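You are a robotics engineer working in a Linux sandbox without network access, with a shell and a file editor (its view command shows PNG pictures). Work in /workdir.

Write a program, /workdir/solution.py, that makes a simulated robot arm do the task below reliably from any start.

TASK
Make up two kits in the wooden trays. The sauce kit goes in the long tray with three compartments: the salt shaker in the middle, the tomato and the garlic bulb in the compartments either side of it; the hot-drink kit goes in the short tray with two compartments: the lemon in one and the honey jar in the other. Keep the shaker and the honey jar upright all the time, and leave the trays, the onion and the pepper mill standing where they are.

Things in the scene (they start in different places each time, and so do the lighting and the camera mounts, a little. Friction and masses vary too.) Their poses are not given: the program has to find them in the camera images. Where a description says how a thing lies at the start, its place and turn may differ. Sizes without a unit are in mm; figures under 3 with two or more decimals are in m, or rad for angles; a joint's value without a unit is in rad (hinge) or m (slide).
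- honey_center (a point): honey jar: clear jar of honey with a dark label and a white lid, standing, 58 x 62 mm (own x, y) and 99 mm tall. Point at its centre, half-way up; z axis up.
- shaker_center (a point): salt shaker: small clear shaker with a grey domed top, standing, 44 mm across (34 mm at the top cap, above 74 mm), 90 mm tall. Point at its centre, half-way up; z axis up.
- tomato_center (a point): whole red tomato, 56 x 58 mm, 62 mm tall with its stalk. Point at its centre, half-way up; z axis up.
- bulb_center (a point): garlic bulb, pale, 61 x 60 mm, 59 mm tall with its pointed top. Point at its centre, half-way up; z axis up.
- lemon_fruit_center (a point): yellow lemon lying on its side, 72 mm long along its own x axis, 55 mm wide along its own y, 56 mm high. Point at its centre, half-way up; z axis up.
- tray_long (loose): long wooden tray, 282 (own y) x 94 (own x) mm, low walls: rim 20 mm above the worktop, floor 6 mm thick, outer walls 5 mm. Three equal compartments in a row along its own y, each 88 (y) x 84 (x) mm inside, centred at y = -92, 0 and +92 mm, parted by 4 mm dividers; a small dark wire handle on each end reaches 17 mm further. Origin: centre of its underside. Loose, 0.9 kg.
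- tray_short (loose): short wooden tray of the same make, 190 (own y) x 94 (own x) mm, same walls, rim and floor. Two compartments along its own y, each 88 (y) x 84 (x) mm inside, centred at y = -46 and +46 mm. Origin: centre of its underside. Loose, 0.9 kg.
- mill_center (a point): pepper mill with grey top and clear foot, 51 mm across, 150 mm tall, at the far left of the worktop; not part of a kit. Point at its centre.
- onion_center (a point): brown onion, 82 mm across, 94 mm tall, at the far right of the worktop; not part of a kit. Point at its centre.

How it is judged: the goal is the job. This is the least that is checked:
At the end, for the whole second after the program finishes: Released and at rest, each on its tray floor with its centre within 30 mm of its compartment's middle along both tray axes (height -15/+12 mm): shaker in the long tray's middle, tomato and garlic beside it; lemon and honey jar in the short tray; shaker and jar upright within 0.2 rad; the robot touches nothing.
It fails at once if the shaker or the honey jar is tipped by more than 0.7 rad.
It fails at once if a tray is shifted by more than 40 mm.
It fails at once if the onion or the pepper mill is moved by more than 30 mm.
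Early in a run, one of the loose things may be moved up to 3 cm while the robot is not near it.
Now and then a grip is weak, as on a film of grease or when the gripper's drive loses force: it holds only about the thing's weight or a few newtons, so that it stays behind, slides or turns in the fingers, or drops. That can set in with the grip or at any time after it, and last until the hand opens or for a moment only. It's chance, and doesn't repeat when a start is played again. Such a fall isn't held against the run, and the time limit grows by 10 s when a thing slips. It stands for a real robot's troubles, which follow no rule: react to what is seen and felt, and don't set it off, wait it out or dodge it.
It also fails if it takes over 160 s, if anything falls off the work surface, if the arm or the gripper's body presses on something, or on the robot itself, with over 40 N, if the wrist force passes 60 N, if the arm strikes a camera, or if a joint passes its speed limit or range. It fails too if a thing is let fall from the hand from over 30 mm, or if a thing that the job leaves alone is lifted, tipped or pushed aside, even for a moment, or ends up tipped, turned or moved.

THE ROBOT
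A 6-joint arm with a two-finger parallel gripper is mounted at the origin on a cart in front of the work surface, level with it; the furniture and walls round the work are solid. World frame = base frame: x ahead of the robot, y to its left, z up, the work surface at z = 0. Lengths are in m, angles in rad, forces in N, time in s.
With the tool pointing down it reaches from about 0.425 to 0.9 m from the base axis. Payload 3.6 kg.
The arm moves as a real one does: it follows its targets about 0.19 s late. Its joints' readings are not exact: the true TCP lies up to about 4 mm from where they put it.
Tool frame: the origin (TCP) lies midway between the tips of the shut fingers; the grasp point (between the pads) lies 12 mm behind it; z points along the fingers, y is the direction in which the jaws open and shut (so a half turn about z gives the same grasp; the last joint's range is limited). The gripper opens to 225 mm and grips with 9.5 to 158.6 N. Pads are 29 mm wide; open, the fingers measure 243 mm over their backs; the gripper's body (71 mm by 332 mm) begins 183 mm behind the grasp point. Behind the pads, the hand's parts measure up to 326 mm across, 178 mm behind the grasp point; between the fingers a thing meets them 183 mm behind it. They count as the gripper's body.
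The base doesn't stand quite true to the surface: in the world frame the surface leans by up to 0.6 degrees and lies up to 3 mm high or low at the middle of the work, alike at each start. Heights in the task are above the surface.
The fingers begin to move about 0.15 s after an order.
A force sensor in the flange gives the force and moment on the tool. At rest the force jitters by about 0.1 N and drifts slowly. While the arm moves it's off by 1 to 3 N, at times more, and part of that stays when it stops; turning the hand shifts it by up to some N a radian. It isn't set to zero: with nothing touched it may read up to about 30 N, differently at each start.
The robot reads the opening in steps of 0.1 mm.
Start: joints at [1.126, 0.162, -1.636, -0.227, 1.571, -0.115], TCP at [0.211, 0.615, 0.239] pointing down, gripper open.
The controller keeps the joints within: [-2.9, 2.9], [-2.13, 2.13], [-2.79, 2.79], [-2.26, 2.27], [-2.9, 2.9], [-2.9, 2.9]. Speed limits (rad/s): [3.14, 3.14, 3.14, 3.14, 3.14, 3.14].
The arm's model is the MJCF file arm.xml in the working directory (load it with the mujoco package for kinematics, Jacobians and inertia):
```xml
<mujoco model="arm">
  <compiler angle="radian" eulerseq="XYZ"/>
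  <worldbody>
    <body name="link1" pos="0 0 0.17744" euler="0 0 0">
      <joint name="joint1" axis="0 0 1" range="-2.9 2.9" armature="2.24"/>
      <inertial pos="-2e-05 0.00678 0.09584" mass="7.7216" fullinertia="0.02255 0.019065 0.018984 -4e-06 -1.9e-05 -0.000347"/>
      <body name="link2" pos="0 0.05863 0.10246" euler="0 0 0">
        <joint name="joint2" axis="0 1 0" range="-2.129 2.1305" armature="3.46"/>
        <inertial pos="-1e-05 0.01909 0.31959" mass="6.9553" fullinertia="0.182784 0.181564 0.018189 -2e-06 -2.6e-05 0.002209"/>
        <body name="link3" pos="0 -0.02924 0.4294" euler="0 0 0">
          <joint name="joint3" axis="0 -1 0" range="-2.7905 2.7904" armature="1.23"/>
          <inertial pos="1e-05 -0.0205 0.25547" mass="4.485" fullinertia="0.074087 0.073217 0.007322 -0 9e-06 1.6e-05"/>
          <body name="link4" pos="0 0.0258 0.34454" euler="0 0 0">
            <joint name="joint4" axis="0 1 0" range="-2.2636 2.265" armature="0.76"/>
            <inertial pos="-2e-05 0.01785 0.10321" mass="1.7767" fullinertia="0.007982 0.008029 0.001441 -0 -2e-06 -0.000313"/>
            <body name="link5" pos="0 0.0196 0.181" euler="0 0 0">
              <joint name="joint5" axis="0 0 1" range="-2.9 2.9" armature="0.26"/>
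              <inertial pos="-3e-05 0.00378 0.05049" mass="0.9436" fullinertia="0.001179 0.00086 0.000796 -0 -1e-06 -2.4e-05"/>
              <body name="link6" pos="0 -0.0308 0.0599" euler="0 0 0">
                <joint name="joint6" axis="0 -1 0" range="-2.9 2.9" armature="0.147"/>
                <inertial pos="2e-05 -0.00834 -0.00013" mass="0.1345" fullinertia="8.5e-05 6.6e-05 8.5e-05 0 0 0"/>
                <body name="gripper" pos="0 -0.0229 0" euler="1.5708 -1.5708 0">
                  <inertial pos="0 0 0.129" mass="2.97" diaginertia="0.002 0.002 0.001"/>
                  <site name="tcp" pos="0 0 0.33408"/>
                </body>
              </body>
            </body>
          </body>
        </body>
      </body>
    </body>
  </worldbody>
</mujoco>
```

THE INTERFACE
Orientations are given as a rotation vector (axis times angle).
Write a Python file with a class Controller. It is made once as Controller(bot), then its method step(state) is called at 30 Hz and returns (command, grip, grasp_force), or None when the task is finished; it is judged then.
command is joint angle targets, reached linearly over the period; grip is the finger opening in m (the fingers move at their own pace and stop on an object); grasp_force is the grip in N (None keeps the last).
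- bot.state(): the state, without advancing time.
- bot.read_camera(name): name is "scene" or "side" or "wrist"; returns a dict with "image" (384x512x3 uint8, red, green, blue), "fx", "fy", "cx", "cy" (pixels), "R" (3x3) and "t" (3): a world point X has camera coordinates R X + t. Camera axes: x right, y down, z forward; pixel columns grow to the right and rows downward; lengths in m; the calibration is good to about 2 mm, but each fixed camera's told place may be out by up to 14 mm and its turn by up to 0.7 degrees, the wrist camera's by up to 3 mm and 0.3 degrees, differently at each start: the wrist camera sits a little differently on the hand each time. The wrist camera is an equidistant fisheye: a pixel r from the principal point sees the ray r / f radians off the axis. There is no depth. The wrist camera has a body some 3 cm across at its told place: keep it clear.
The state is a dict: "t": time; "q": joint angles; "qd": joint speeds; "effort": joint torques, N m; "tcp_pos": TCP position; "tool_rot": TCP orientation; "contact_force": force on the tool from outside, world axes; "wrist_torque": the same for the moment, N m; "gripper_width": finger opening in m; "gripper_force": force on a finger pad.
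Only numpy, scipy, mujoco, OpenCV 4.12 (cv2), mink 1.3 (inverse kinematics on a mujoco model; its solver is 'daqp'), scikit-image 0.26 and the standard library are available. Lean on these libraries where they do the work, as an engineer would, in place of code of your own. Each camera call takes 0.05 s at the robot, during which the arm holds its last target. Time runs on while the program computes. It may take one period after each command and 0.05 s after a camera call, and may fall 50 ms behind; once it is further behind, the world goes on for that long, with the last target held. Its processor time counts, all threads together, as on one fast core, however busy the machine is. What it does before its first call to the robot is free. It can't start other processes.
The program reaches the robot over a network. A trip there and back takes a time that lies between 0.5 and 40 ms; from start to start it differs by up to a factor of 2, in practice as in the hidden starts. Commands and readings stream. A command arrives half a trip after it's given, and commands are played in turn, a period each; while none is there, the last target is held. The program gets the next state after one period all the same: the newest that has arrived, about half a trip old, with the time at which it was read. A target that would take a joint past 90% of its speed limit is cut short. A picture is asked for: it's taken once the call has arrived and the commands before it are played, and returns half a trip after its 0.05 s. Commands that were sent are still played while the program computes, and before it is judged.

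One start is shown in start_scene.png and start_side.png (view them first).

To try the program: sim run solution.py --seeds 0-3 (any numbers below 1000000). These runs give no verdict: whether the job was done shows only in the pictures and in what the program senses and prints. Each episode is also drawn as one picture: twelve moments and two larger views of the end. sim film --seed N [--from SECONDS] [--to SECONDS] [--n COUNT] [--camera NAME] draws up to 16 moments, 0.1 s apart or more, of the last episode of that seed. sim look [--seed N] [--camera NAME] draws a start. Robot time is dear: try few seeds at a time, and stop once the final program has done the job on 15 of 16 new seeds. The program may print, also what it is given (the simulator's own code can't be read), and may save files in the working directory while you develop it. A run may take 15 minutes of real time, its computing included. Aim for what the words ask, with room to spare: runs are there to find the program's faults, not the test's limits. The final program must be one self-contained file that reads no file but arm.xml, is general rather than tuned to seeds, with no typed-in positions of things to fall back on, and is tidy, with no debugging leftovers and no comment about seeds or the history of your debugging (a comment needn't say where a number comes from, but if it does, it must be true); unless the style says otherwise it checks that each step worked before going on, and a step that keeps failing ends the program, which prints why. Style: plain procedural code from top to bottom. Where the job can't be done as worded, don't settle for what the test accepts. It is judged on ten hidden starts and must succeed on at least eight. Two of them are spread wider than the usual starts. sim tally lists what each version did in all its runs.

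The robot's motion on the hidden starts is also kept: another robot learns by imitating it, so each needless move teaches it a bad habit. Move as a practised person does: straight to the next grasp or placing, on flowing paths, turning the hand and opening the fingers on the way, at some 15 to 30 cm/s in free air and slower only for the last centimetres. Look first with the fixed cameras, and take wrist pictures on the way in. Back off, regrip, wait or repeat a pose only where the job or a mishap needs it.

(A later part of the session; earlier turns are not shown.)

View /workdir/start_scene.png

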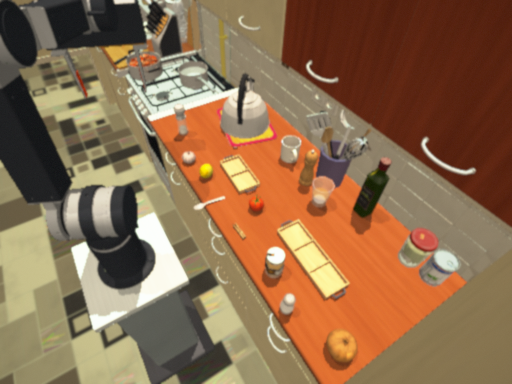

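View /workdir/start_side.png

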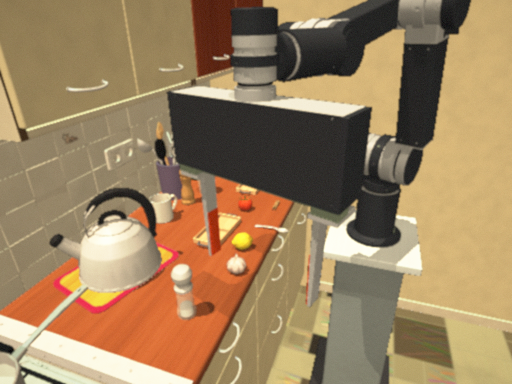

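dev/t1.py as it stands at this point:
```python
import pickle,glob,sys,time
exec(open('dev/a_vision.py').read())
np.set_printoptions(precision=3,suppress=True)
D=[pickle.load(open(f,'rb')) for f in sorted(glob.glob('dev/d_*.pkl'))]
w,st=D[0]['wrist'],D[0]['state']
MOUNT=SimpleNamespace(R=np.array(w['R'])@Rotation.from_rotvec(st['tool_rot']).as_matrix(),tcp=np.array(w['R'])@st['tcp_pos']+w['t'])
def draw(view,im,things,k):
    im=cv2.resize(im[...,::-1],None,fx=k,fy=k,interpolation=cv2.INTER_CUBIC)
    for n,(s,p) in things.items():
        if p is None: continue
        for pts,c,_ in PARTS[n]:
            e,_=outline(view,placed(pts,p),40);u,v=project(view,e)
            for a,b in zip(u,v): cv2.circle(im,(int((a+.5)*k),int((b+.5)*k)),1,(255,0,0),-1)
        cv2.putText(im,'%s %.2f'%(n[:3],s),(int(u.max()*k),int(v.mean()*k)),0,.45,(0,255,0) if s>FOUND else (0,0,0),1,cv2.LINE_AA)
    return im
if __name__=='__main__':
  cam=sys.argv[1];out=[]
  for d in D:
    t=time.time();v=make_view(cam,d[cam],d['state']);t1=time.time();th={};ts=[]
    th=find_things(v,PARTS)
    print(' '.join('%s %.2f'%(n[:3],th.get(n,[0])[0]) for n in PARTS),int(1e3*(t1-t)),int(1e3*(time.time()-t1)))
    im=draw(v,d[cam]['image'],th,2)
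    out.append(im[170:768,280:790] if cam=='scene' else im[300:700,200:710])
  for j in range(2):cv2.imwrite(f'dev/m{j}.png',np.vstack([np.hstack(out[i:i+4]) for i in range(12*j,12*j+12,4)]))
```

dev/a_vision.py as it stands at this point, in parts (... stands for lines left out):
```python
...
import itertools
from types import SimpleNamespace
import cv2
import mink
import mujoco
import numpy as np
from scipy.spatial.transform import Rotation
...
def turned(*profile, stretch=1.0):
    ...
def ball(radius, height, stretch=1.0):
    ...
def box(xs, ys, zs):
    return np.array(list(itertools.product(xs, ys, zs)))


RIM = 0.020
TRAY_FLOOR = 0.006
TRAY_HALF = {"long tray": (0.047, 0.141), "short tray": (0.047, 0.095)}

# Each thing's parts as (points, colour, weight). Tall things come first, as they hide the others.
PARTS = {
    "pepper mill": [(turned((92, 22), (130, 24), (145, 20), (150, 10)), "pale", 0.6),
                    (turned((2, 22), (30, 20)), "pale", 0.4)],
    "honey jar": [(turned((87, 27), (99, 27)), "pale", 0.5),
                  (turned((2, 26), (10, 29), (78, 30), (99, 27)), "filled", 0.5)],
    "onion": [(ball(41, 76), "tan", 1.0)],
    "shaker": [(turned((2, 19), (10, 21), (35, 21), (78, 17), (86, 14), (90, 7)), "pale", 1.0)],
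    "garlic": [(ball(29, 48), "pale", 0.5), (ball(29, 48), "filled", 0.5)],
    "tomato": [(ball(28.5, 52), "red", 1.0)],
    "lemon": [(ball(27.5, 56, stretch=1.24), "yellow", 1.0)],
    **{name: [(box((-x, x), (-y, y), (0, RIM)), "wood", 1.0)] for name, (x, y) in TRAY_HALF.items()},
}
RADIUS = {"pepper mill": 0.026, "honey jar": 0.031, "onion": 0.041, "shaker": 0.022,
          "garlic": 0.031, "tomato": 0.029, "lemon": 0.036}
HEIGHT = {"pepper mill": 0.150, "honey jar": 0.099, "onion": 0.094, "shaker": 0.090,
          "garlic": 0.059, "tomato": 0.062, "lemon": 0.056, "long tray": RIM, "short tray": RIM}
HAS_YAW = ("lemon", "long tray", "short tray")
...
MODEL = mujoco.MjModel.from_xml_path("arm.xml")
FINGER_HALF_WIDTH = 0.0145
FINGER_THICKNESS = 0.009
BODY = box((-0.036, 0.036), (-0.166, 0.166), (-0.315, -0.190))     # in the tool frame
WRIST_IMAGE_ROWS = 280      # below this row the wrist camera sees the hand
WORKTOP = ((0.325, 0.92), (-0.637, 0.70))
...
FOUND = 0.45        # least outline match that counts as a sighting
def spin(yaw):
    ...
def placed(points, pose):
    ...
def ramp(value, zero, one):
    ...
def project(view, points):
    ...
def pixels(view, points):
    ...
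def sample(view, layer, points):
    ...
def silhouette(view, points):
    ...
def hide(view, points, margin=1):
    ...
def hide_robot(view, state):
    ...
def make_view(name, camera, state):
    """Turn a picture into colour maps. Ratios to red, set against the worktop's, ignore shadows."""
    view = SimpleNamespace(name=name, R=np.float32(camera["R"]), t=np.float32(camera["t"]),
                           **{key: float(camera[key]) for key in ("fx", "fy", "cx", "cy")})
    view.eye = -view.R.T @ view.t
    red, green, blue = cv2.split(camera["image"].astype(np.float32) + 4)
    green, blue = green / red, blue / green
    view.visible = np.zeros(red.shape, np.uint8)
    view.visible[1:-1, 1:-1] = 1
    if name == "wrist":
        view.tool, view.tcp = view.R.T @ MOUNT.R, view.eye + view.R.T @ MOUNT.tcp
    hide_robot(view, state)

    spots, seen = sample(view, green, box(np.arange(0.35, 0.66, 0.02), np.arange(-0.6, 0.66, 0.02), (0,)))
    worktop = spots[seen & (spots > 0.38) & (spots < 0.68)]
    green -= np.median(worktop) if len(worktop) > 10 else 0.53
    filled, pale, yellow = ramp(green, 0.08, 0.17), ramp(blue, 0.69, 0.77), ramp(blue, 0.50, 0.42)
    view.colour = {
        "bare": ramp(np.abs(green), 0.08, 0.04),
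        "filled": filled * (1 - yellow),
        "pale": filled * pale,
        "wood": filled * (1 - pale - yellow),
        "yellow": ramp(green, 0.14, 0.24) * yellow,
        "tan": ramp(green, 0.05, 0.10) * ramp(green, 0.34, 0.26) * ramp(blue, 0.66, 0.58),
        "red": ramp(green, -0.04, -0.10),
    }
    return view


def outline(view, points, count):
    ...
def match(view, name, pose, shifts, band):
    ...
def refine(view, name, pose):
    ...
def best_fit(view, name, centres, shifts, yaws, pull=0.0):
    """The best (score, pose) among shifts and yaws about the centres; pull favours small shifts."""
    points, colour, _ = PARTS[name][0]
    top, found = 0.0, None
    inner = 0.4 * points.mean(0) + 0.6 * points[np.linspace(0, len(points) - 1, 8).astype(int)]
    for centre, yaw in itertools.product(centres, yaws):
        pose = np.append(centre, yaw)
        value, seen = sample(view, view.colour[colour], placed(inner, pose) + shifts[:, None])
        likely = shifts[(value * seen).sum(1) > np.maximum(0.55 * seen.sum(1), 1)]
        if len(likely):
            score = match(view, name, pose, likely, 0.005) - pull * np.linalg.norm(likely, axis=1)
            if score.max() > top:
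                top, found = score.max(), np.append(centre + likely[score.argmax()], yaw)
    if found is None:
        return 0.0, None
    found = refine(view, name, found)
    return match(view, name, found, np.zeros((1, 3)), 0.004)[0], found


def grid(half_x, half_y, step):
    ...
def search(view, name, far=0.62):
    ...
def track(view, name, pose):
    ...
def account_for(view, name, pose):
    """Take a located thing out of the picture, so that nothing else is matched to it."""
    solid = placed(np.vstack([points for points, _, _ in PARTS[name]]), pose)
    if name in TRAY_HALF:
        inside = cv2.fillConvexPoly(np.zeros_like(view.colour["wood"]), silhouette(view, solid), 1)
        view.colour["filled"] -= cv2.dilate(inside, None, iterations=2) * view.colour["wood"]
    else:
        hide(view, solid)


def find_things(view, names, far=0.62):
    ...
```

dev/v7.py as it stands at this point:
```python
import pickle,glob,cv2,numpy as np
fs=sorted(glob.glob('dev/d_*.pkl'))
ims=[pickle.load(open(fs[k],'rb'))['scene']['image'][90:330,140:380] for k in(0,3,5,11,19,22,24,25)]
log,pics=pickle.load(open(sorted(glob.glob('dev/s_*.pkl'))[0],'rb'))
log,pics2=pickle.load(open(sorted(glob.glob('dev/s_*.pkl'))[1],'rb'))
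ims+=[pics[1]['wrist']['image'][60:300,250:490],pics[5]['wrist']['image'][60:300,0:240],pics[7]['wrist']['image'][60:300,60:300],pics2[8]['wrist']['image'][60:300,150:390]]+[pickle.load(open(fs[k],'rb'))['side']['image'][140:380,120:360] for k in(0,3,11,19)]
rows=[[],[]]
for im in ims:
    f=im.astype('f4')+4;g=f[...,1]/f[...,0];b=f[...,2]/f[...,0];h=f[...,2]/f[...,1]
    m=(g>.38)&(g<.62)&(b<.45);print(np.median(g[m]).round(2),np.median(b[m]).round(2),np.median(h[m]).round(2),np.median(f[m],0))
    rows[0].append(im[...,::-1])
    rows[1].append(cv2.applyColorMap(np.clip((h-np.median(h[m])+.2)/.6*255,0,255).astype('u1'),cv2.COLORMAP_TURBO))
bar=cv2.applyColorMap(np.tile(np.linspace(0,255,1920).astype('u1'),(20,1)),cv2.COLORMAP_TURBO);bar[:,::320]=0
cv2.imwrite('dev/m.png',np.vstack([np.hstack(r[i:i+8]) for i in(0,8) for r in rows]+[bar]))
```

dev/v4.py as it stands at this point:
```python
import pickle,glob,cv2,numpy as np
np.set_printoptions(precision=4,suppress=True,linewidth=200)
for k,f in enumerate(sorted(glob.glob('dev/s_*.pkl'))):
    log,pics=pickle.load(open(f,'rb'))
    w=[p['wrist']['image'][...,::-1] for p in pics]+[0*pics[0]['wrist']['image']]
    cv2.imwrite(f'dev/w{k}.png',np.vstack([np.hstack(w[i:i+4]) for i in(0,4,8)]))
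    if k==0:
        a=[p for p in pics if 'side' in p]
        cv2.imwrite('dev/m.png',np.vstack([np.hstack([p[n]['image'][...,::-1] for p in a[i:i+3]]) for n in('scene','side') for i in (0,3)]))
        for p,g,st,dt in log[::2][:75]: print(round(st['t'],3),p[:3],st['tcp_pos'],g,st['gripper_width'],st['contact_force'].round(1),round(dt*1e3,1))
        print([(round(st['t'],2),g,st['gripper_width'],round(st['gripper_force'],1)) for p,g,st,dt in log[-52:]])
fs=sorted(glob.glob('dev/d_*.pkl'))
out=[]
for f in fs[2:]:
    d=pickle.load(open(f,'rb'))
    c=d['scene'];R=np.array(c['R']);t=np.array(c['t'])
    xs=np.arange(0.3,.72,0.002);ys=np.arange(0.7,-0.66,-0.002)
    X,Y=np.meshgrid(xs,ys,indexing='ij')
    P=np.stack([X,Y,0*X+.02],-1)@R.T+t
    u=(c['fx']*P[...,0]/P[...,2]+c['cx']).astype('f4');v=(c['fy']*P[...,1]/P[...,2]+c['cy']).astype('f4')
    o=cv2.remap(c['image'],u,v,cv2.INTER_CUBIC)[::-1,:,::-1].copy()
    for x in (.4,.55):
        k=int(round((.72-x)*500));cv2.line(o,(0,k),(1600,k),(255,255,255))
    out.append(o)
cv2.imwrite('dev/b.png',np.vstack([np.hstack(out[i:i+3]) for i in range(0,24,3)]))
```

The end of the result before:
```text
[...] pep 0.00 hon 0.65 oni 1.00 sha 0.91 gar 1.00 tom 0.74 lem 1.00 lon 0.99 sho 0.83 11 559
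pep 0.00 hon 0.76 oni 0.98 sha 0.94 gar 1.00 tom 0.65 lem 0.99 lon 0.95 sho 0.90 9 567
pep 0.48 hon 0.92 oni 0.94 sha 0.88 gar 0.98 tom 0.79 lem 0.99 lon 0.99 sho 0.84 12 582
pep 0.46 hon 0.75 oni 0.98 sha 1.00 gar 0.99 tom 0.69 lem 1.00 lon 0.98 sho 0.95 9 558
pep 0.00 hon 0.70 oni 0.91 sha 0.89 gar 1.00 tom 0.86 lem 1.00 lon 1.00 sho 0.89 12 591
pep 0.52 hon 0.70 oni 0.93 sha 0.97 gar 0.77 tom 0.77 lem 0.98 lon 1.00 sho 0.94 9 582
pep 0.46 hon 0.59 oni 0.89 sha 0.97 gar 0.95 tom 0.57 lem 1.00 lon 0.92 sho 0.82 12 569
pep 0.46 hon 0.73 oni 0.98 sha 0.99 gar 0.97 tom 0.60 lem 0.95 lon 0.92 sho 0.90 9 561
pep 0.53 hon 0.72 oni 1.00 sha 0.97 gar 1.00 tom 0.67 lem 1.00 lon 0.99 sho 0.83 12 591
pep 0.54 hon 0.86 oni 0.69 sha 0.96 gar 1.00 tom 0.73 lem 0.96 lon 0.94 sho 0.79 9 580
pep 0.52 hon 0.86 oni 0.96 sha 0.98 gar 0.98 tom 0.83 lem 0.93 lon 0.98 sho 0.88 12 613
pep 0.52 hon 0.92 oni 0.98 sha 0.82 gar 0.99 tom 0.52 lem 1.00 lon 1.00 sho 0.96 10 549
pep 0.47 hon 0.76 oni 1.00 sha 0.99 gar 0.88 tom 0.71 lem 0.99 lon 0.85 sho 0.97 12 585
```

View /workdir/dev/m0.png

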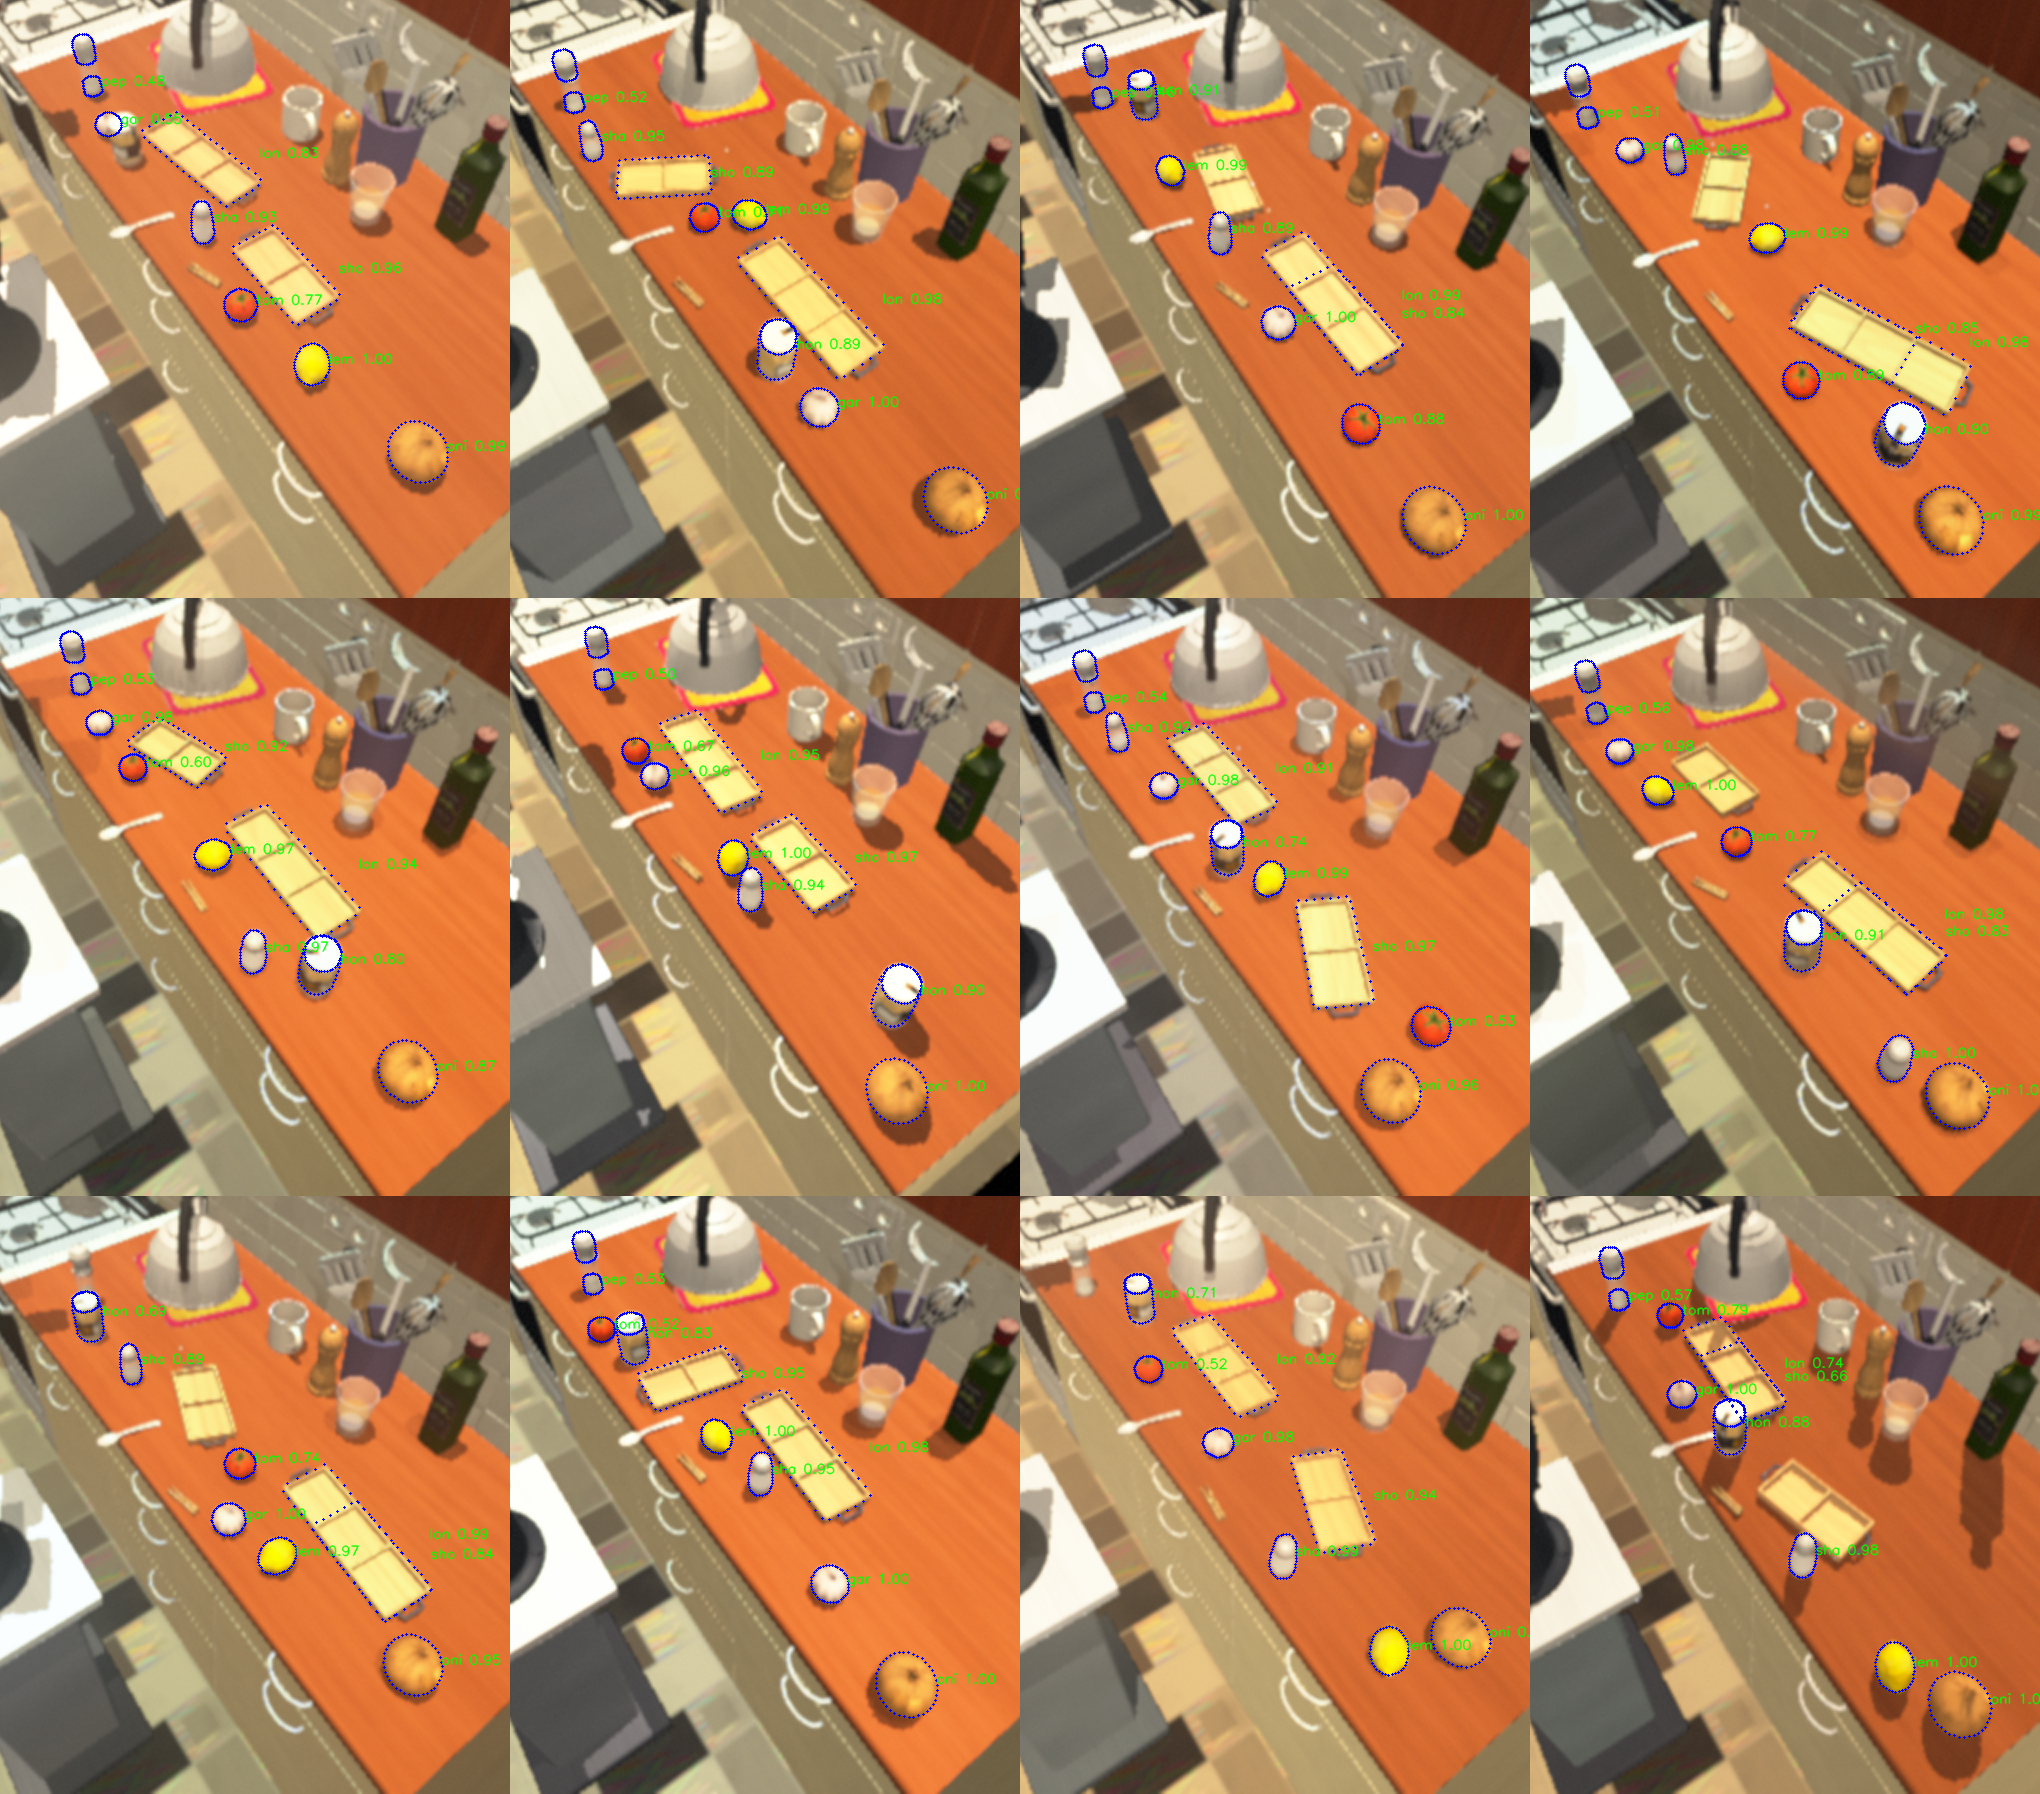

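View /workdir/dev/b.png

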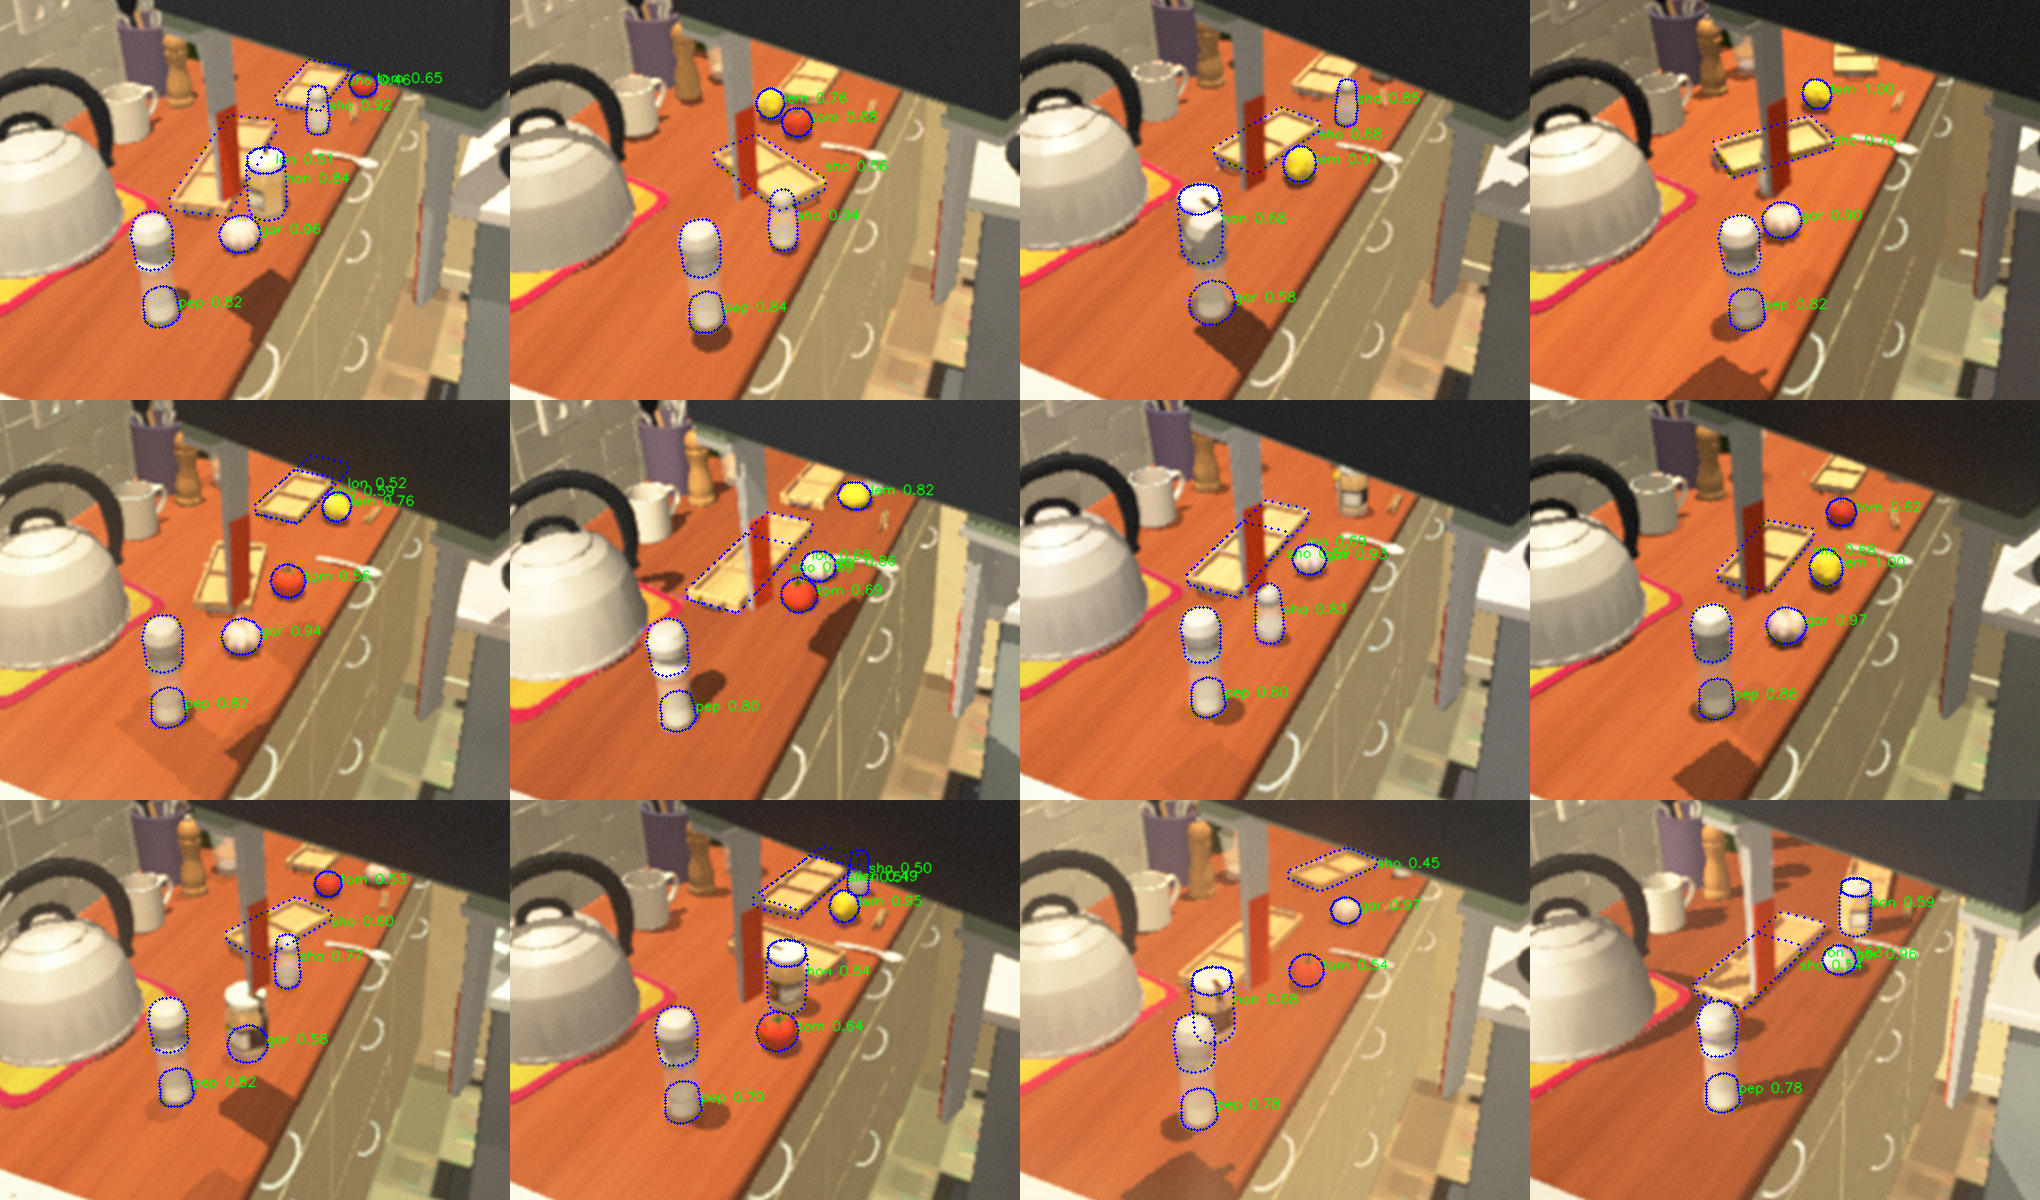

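```bash
cd /workdir; python - <<'E'
s=open('dev/a_vision.py').read()
s=s.replace('''        inside = cv2.fillConvexPoly(np.zeros_like(view.colour["wood"]), silhouette(view, solid), 1)
        view.colour["filled"] -= cv2.dilate(inside, None, iterations=2) * view.colour["wood"]
''','''        inside = cv2.fillConvexPoly(np.zeros_like(view.colour["wood"]), silhouette(view, solid), 1)
        wood = cv2.dilate(inside, None, iterations=3) * view.colour["wood"]
        view.colour["filled"] -= wood
        view.colour["wood"] -= wood
''')
s=s.replace('ramp(green, -0.04, -0.10)','ramp(green, -0.035, -0.085)').replace('0.4 * points.mean(0) + 0.6 *','0.25 * points.mean(0) + 0.75 *')
s=s.replace('''# Each thing's parts as (points, colour, weight). Tall things come first, as they hide the others.
PARTS = {
''','''# Each thing's parts as (points, colour, weight): the trays, then the rest from tall to low.
PARTS = {
    **{name: [(box((-x, x), (-y, y), (0, RIM)), "wood", 1.0)] for name, (x, y) in TRAY_HALF.items()},
''').replace('''"yellow", 1.0)],
    **{name: [(box((-x, x), (-y, y), (0, RIM)), "wood", 1.0)] for name, (x, y) in TRAY_HALF.items()},
''','''"yellow", 1.0)],
''')
open('dev/a_vision.py','w').write(s)
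E
cat > dev/t2.py <<'E'
__name__='x'
exec(open('dev/t1.py').read())
for k,f in enumerate(sorted(glob.glob('dev/s_*.pkl'))):
    log,pics=pickle.load(open(f,'rb'))
    p=pics[0];W=find_things(make_view('scene',p['scene'],p['state']),PARTS)
    for n,x in find_things(make_view('side',p['side'],p['state']),RADIUS).items():
        if W.get(n,[0])[0]<min(.65,x[0]): W[n]=x
    W={n:x[1] for n,x in W.items()};H={n:[(9,0,W[n],0)] for n in W};out=[]
    for i,p in enumerate(pics):
        t=time.time();v=make_view('wrist',p['wrist'],p['state']);th={}
        for n in PARTS:
            c=W[n][:3]+[0,0,HEIGHT[n]/2]
            if not sample(v,v.visible,c+grid(.03,.03,.03))[1].mean()>.3: continue
            s,q=track(v,n,W[n]);th[n]=s,q
            if s>FOUND: W[n]=q;H[n].append((s,i,q,(c-v.eye)))
            account_for(v,n,W[n])
        print(int(1e3*(time.time()-t)),end=' ')
        out.append(draw(v,p['wrist']['image'],th,1.3)[:400])
    out.append(0*out[0]);cv2.imwrite(f'dev/w{k}.png',np.vstack([np.hstack(out[i:i+3]) for i in(0,3,6,9)]))
    for n in H:
        print(n)
        for s,i,q,r in H[n]: print('   ',i,'%.2f'%s,(q*1000).round(1)[[0,1,3]],r)
E
OMP_NUM_THREADS=1 python dev/t1.py scene;OMP_NUM_THREADS=1 python dev/t2.py
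```

View /workdir/dev/w0.png

```text
lon 0.83 sho 0.96 pep 0.48 hon 0.00 oni 0.99 sha 0.93 gar 0.55 tom 0.74 lem 1.00 15 536
lon 0.98 sho 0.89 pep 0.52 hon 0.89 oni 0.96 sha 0.95 gar 1.00 tom 0.70 lem 0.99 11 636
lon 0.99 sho 0.84 pep 0.46 hon 0.91 oni 1.00 sha 0.89 gar 1.00 tom 0.87 lem 0.99 9 535
lon 0.98 sho 0.91 pep 0.51 hon 0.91 oni 0.99 sha 0.88 gar 0.98 tom 0.90 lem 0.99 9 538
lon 0.94 sho 0.92 pep 0.53 hon 0.80 oni 0.87 sha 0.97 gar 0.98 tom 0.60 lem 0.97 9 557
lon 0.95 sho 0.97 pep 0.50 hon 0.90 oni 1.00 sha 0.94 gar 0.96 tom 0.66 lem 1.00 11 529
lon 0.91 sho 0.97 pep 0.54 hon 0.74 oni 0.96 sha 0.92 gar 0.98 tom 0.55 lem 0.99 10 511
lon 0.98 sho 0.94 pep 0.56 hon 0.91 oni 1.00 sha 1.00 gar 0.98 tom 0.77 lem 1.00 10 553
lon 0.99 sho 0.92 pep 0.00 hon 0.69 oni 0.95 sha 0.89 gar 1.00 tom 0.74 lem 0.97 12 546
lon 0.98 sho 0.95 pep 0.53 hon 0.85 oni 1.00 sha 0.95 gar 1.00 tom 0.50 lem 1.00 12 517
lon 0.92 sho 0.94 pep 0.00 hon 0.71 oni 0.98 sha 0.99 gar 0.98 tom 0.54 lem 1.00 11 526
lon 0.74 sho 0.94 pep 0.57 hon 0.81 oni 1.00 sha 0.98 gar 1.00 tom 0.79 lem 1.00 12 562
lon 0.98 sho 0.70 pep 0.45 hon 0.89 oni 1.00 sha 0.93 gar 1.00 tom 0.72 lem 0.88 12 524
lon 0.99 sho 0.71 pep 0.00 hon 0.83 oni 1.00 sha 0.91 gar 1.00 tom 0.74 lem 1.00 12 520
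lon 0.95 sho 0.90 pep 0.00 hon 0.76 oni 0.98 sha 0.94 gar 1.00 tom 0.69 lem 0.99 12 533
lon 0.99 sho 0.97 pep 0.48 hon 0.92 oni 0.94 sha 0.88 gar 0.98 tom 0.80 lem 0.99 12 542
lon 0.98 sho 0.95 pep 0.46 hon 0.76 oni 0.98 sha 1.00 gar 0.99 tom 0.68 lem 1.00 12 512
lon 1.00 sho 0.89 pep 0.00 hon 0.70 oni 0.91 sha 0.89 gar 1.00 tom 0.87 lem 1.00 12 520
lon 1.00 sho 0.94 pep 0.52 hon 0.70 oni 0.93 sha 0.97 gar 0.77 tom 0.77 lem 0.98 12 545
lon 0.92 sho 0.95 pep 0.46 hon 0.59 oni 0.89 sha 0.97 gar 0.95 tom 0.56 lem 1.00 12 530
lon 0.92 sho 0.90 pep 0.46 hon 0.73 oni 0.98 sha 0.99 gar 0.97 tom 0.59 lem 0.95 11 500
lon 0.99 sho 0.70 pep 0.53 hon 0.82 oni 1.00 sha 0.97 gar 1.00 tom 0.66 lem 1.00 12 543
lon 0.94 sho 0.93 pep 0.54 hon 0.86 oni 0.69 sha 0.96 gar 1.00 tom 0.76 lem 0.96 12 534
lon 0.98 sho 0.88 pep 0.52 hon 0.87 oni 0.96 sha 0.98 gar 0.98 tom 0.80 lem 0.93 12 544
lon 1.00 sho 0.96 pep 0.52 hon 0.92 oni 0.98 sha 0.82 gar 0.99 tom 0.46 lem 1.00 12 509
lon 0.85 sho 0.97 pep 0.47 hon 0.77 oni 1.00 sha 0.99 gar 0.88 tom 0.71 lem 0.99 12 554
17 51 66 72 61 75 63 59 59 40 25 long tray
    0 9.00 [541.7 196.2 111.8] 0
    1 0.99 [533.3 188.8 130.7] [ 0.105 -0.294 -0.49 ]
    2 0.99 [534.  189.3 132.3] [ 0.016 -0.181 -0.474]
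    3 1.00 [534.2 189.6 131.4] [ 0.004 -0.059 -0.444]
    4 1.00 [534.4 189.4 131.4] [-0.002  0.029 -0.423]
    5 0.99 [534.2 189.4 131.9] [-0.003  0.144 -0.426]
    6 0.97 [534.  190.1 131. ] [-0.002  0.229 -0.424]
    7 0.80 [534.5 191.9 130.4] [ 0.01   0.358 -0.418]
    8 0.65 [534.8 192.8 132.1] [ 0.02   0.455 -0.423]
short tray
    0 9.00 [ 503.3 -148.3  -11.1] 0
    2 0.69 [ 500.9 -149.4    3.4] [-0.014 -0.518 -0.474]
    3 0.81 [ 501.3 -149.8    5.9] [-0.029 -0.397 -0.444]
    4 0.90 [ 501.3 -149.9    7.8] [-0.035 -0.31  -0.423]
    5 1.00 [ 501.1 -149.3    6.7] [-0.036 -0.195 -0.426]
    6 1.00 [ 500.9 -149.1    5.5] [-0.035 -0.11  -0.424]
    7 1.00 [ 501.2 -148.6    4.6] [-0.024  0.019 -0.418]
    8 0.98 [ 501.7 -148.2    5. ] [-0.014  0.114 -0.423]
    9 0.85 [ 502.6 -146.3    3. ] [ 0.019  0.249 -0.423]
lemon
    0 9.00 [ 421.6 -323.7  714.6] 0
    5 1.00 [ 424.6 -321.6  833.8] [-0.116 -0.369 -0.408]
    6 1.00 [ 424.3 -322.   718.8] [-0.111 -0.282 -0.406]
    7 0.99 [ 424.7 -322.   713.8] [-0.1   -0.154 -0.4  ]
    8 1.00 [ 425.  -321.6  723.6] [-0.09  -0.059 -0.405]
    9 0.95 [ 425.8 -320.8  765.7] [-0.058  0.076 -0.405]
    10 0.53 [ 425.7 -321.1  701.6] [-0.031  0.156 -0.406]
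onion
    0 9.00 [ 453.4 -517.1    0. ] 0
    7 0.83 [ 460.3 -511.3    0. ] [-0.071 -0.349 -0.381]
    8 0.99 [ 460.6 -511.8    0. ] [-0.055 -0.248 -0.386]
    9 1.00 [ 461.4 -511.9    0. ] [-0.022 -0.115 -0.386]
    10 0.99 [ 461.8 -512.3    0. ] [ 0.005 -0.035 -0.387]
shaker
    0 9.00 [433.4  14.4   0. ] 0
    2 1.00 [431.2  11.7   0. ] [-0.084 -0.355 -0.439]
    3 1.00 [431.5  11.7   0. ] [-0.099 -0.236 -0.409]
    4 1.00 [431.5  11.4   0. ] [-0.105 -0.149 -0.388]
    5 0.86 [429.4  10.9   0. ] [-0.106 -0.034 -0.391]
    6 1.00 [430.6  12.1   0. ] [-0.106  0.05  -0.389]
    7 1.00 [430.9  12.7   0. ] [-0.094  0.18  -0.383]
    8 0.74 [430.   13.1   0. ] [-0.084  0.275 -0.388]
tomato
    0 9.00 [ 393.  -167.9    0. ] 0
    3 0.91 [ 404.2 -152.4    0. ] [-0.137 -0.416 -0.423]
    4 0.91 [ 404.2 -153.     0. ] [-0.132 -0.313 -0.402]
    5 0.94 [ 403.6 -154.2    0. ] [-0.133 -0.198 -0.405]
    6 0.94 [ 403.1 -154.8    0. ] [-0.132 -0.115 -0.403]
    7 0.83 [ 403.5 -154.6    0. ] [-0.121  0.013 -0.397]
    8 0.78 [ 403.8 -153.7    0. ] [-0.111  0.108 -0.402]
garlic
    0 9.00 [407.5 402.3   0. ] 0
    1 0.97 [417.5 379.2   0. ] [-0.029 -0.088 -0.471]
    2 1.00 [418.2 379.3   0. ] [-0.1    0.009 -0.454]
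    3 1.00 [418.4 379.4   0. ] [-0.112  0.131 -0.425]
    4 1.00 [418.4 379.5   0. ] [-0.118  0.219 -0.404]
    5 0.90 [418.3 380.8   0. ] [-0.119  0.334 -0.406]
pepper mill
    0 9.00 [442.5 558.    0. ] 0
    0 0.77 [451.1 539.5   0. ] [ 0.182 -0.142 -0.456]
    1 0.69 [452.7 538.7   0. ] [ 0.014  0.049 -0.425]
    2 0.77 [453.4 538.7   0. ] [-0.065  0.169 -0.409]
    3 0.74 [453.5 538.2   0. ] [-0.077  0.291 -0.379]
honey jar
    0 9.00 [405.5 310.8   0. ] 0
    1 0.95 [415.1 286.1   0. ] [-0.031 -0.179 -0.451]
    2 0.84 [415.6 286.2   0. ] [-0.102 -0.084 -0.434]
    3 0.88 [415.6 285.9   0. ] [-0.115  0.038 -0.405]
    4 0.69 [415.5 285.7   0. ] [-0.12   0.125 -0.384]
    5 0.76 [414.5 286.    0. ] [-0.122  0.241 -0.386]
    6 0.70 [414.7 283.9   0. ] [-0.121  0.325 -0.384]
18 52 53 62 54 75 74 71 63 47 24 long tray
    0 9.00 [ 524.4 -191.    13. ] 0
    3 0.71 [ 518.  -189.    20.6] [-0.006 -0.439 -0.444]
    4 0.81 [ 518.4 -189.3   21.5] [-0.018 -0.35  -0.423]
    5 1.00 [ 518.1 -188.3   20.1] [-0.019 -0.234 -0.426]
    6 1.00 [ 518.  -187.5   18.8] [-0.018 -0.149 -0.424]
    7 1.00 [ 518.9 -187.4   20.1] [-0.006 -0.02  -0.418]
    8 1.00 [ 519.6 -187.5   20. ] [ 0.004  0.075 -0.423]
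    9 0.90 [ 521.  -186.9   19.2] [ 0.036  0.207 -0.423]
short tray
    0 9.00 [ 470.2  218.1 1058.8] 0
    1 0.98 [ 459.8  220.4 1059.3] [ 0.033 -0.272 -0.49 ]
    2 0.94 [ 461.2  221.  1057.1] [-0.057 -0.15  -0.474]
    3 0.99 [ 461.8  221.5 1060. ] [-0.069 -0.027 -0.444]
    4 0.97 [ 462.2  221.4 1059.5] [-0.074  0.061 -0.423]
    5 0.97 [ 461.6  221.9 1061.8] [-0.075  0.176 -0.426]
    6 0.99 [ 461.5  222.1 1059.4] [-0.074  0.261 -0.424]
    7 0.69 [ 462.   224.7 1059. ] [-0.063  0.39  -0.418]
lemon
    0 9.00 [ 547.7   19.6 2206.4] 0
    1 0.95 [ 539.8   24.5 2032.5] [ 0.111 -0.471 -0.472]
    2 0.99 [ 540.9   25.4 2161.3] [ 0.023 -0.345 -0.456]
    3 0.99 [ 541.3   25.6 2208.3] [ 0.011 -0.223 -0.426]
    4 1.00 [ 541.8   26.  2170.4] [ 0.005 -0.135 -0.405]
    5 1.00 [ 541.4   25.9 2190.1] [ 0.004 -0.019 -0.408]
    6 1.00 [ 541.2   26.1 2199.8] [ 0.006  0.065 -0.406]
    7 1.00 [ 542.3   26.5 2185.4] [ 0.017  0.194 -0.4  ]
    8 1.00 [ 543.1   26.7 2153.9] [ 0.027  0.289 -0.405]
garlic
    0 9.00 [ 416.2 -357.4    0. ] 0
    5 0.71 [ 412.7 -352.9    0. ] [-0.121 -0.402 -0.406]
    6 0.94 [ 412.4 -352.3    0. ] [-0.123 -0.314 -0.404]
    7 0.99 [ 413.2 -352.     0. ] [-0.112 -0.185 -0.398]
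    8 1.00 [ 413.9 -352.1    0. ] [-0.102 -0.089 -0.404]
    9 1.00 [ 415.1 -352.6    0. ] [-0.07   0.043 -0.404]
    10 0.81 [ 415.6 -353.     0. ] [-0.042  0.124 -0.404]
onion
    0 9.00 [ 481.5 -565.4    0. ] 0
    8 1.00 [ 481.1 -561.5    0. ] [-0.033 -0.303 -0.386]
    9 0.83 [ 482.2 -561.8    0. ] [-0.003 -0.167 -0.386]
    10 0.99 [ 483.  -562.4    0. ] [ 0.025 -0.085 -0.387]
shaker
    0 9.00 [379.  368.7   0. ] 0
    1 0.85 [368.1 370.7   0. ] [-0.058 -0.121 -0.455]
    2 0.96 [369.9 371.9   0. ] [-0.149  0.001 -0.439]
    3 0.70 [370.8 372.7   0. ] [-0.16   0.124 -0.409]
    4 0.63 [361.3 355.    0. ] [-0.165  0.212 -0.388]
    5 0.95 [361.8 354.6   0. ] [-0.176  0.31  -0.391]
    6 0.63 [361.1 356.    0. ] [-0.174  0.394 -0.389]
honey jar
    0 9.00 [ 409.9 -254.9    0. ] 0
    5 0.71 [ 404.6 -251.4    0. ] [-0.128 -0.3   -0.386]
    6 0.83 [ 404.5 -251.5    0. ] [-0.131 -0.212 -0.384]
    7 0.86 [ 404.9 -250.6    0. ] [-0.12  -0.084 -0.378]
    8 0.80 [ 406.1 -250.9    0. ] [-0.11   0.012 -0.384]
    9 0.50 [ 407.2 -253.6    0. ] [-0.078  0.144 -0.384]
tomato
    0 9.00 [473.9  63.9   0. ] 0
    1 0.88 [465.9  70.6   0. ] [ 0.037 -0.426 -0.469]
    2 0.90 [467.2  70.9   0. ] [-0.051 -0.299 -0.453]
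    3 0.94 [467.8  70.8   0. ] [-0.063 -0.177 -0.423]
    4 0.92 [468.1  70.7   0. ] [-0.068 -0.09  -0.402]
    5 0.91 [467.9  71.1   0. ] [-0.069  0.026 -0.405]
    6 0.88 [467.8  71.1   0. ] [-0.068  0.11  -0.403]
    7 0.82 [469.2  71.    0. ] [-0.057  0.239 -0.397]
    8 0.78 [470.5  70.    0. ] [-0.046  0.334 -0.402]
pepper mill
    0 9.00 [403.8 543.6   0. ] 0
    0 0.74 [402.2 544.4   0. ] [ 0.144 -0.156 -0.456]
    1 0.66 [403.3 545.9   0. ] [-0.035  0.054 -0.425]
    2 0.78 [404.7 545.8   0. ] [-0.114  0.176 -0.409]
    3 0.65 [404.9 545.8   0. ] [-0.125  0.298 -0.379]
```

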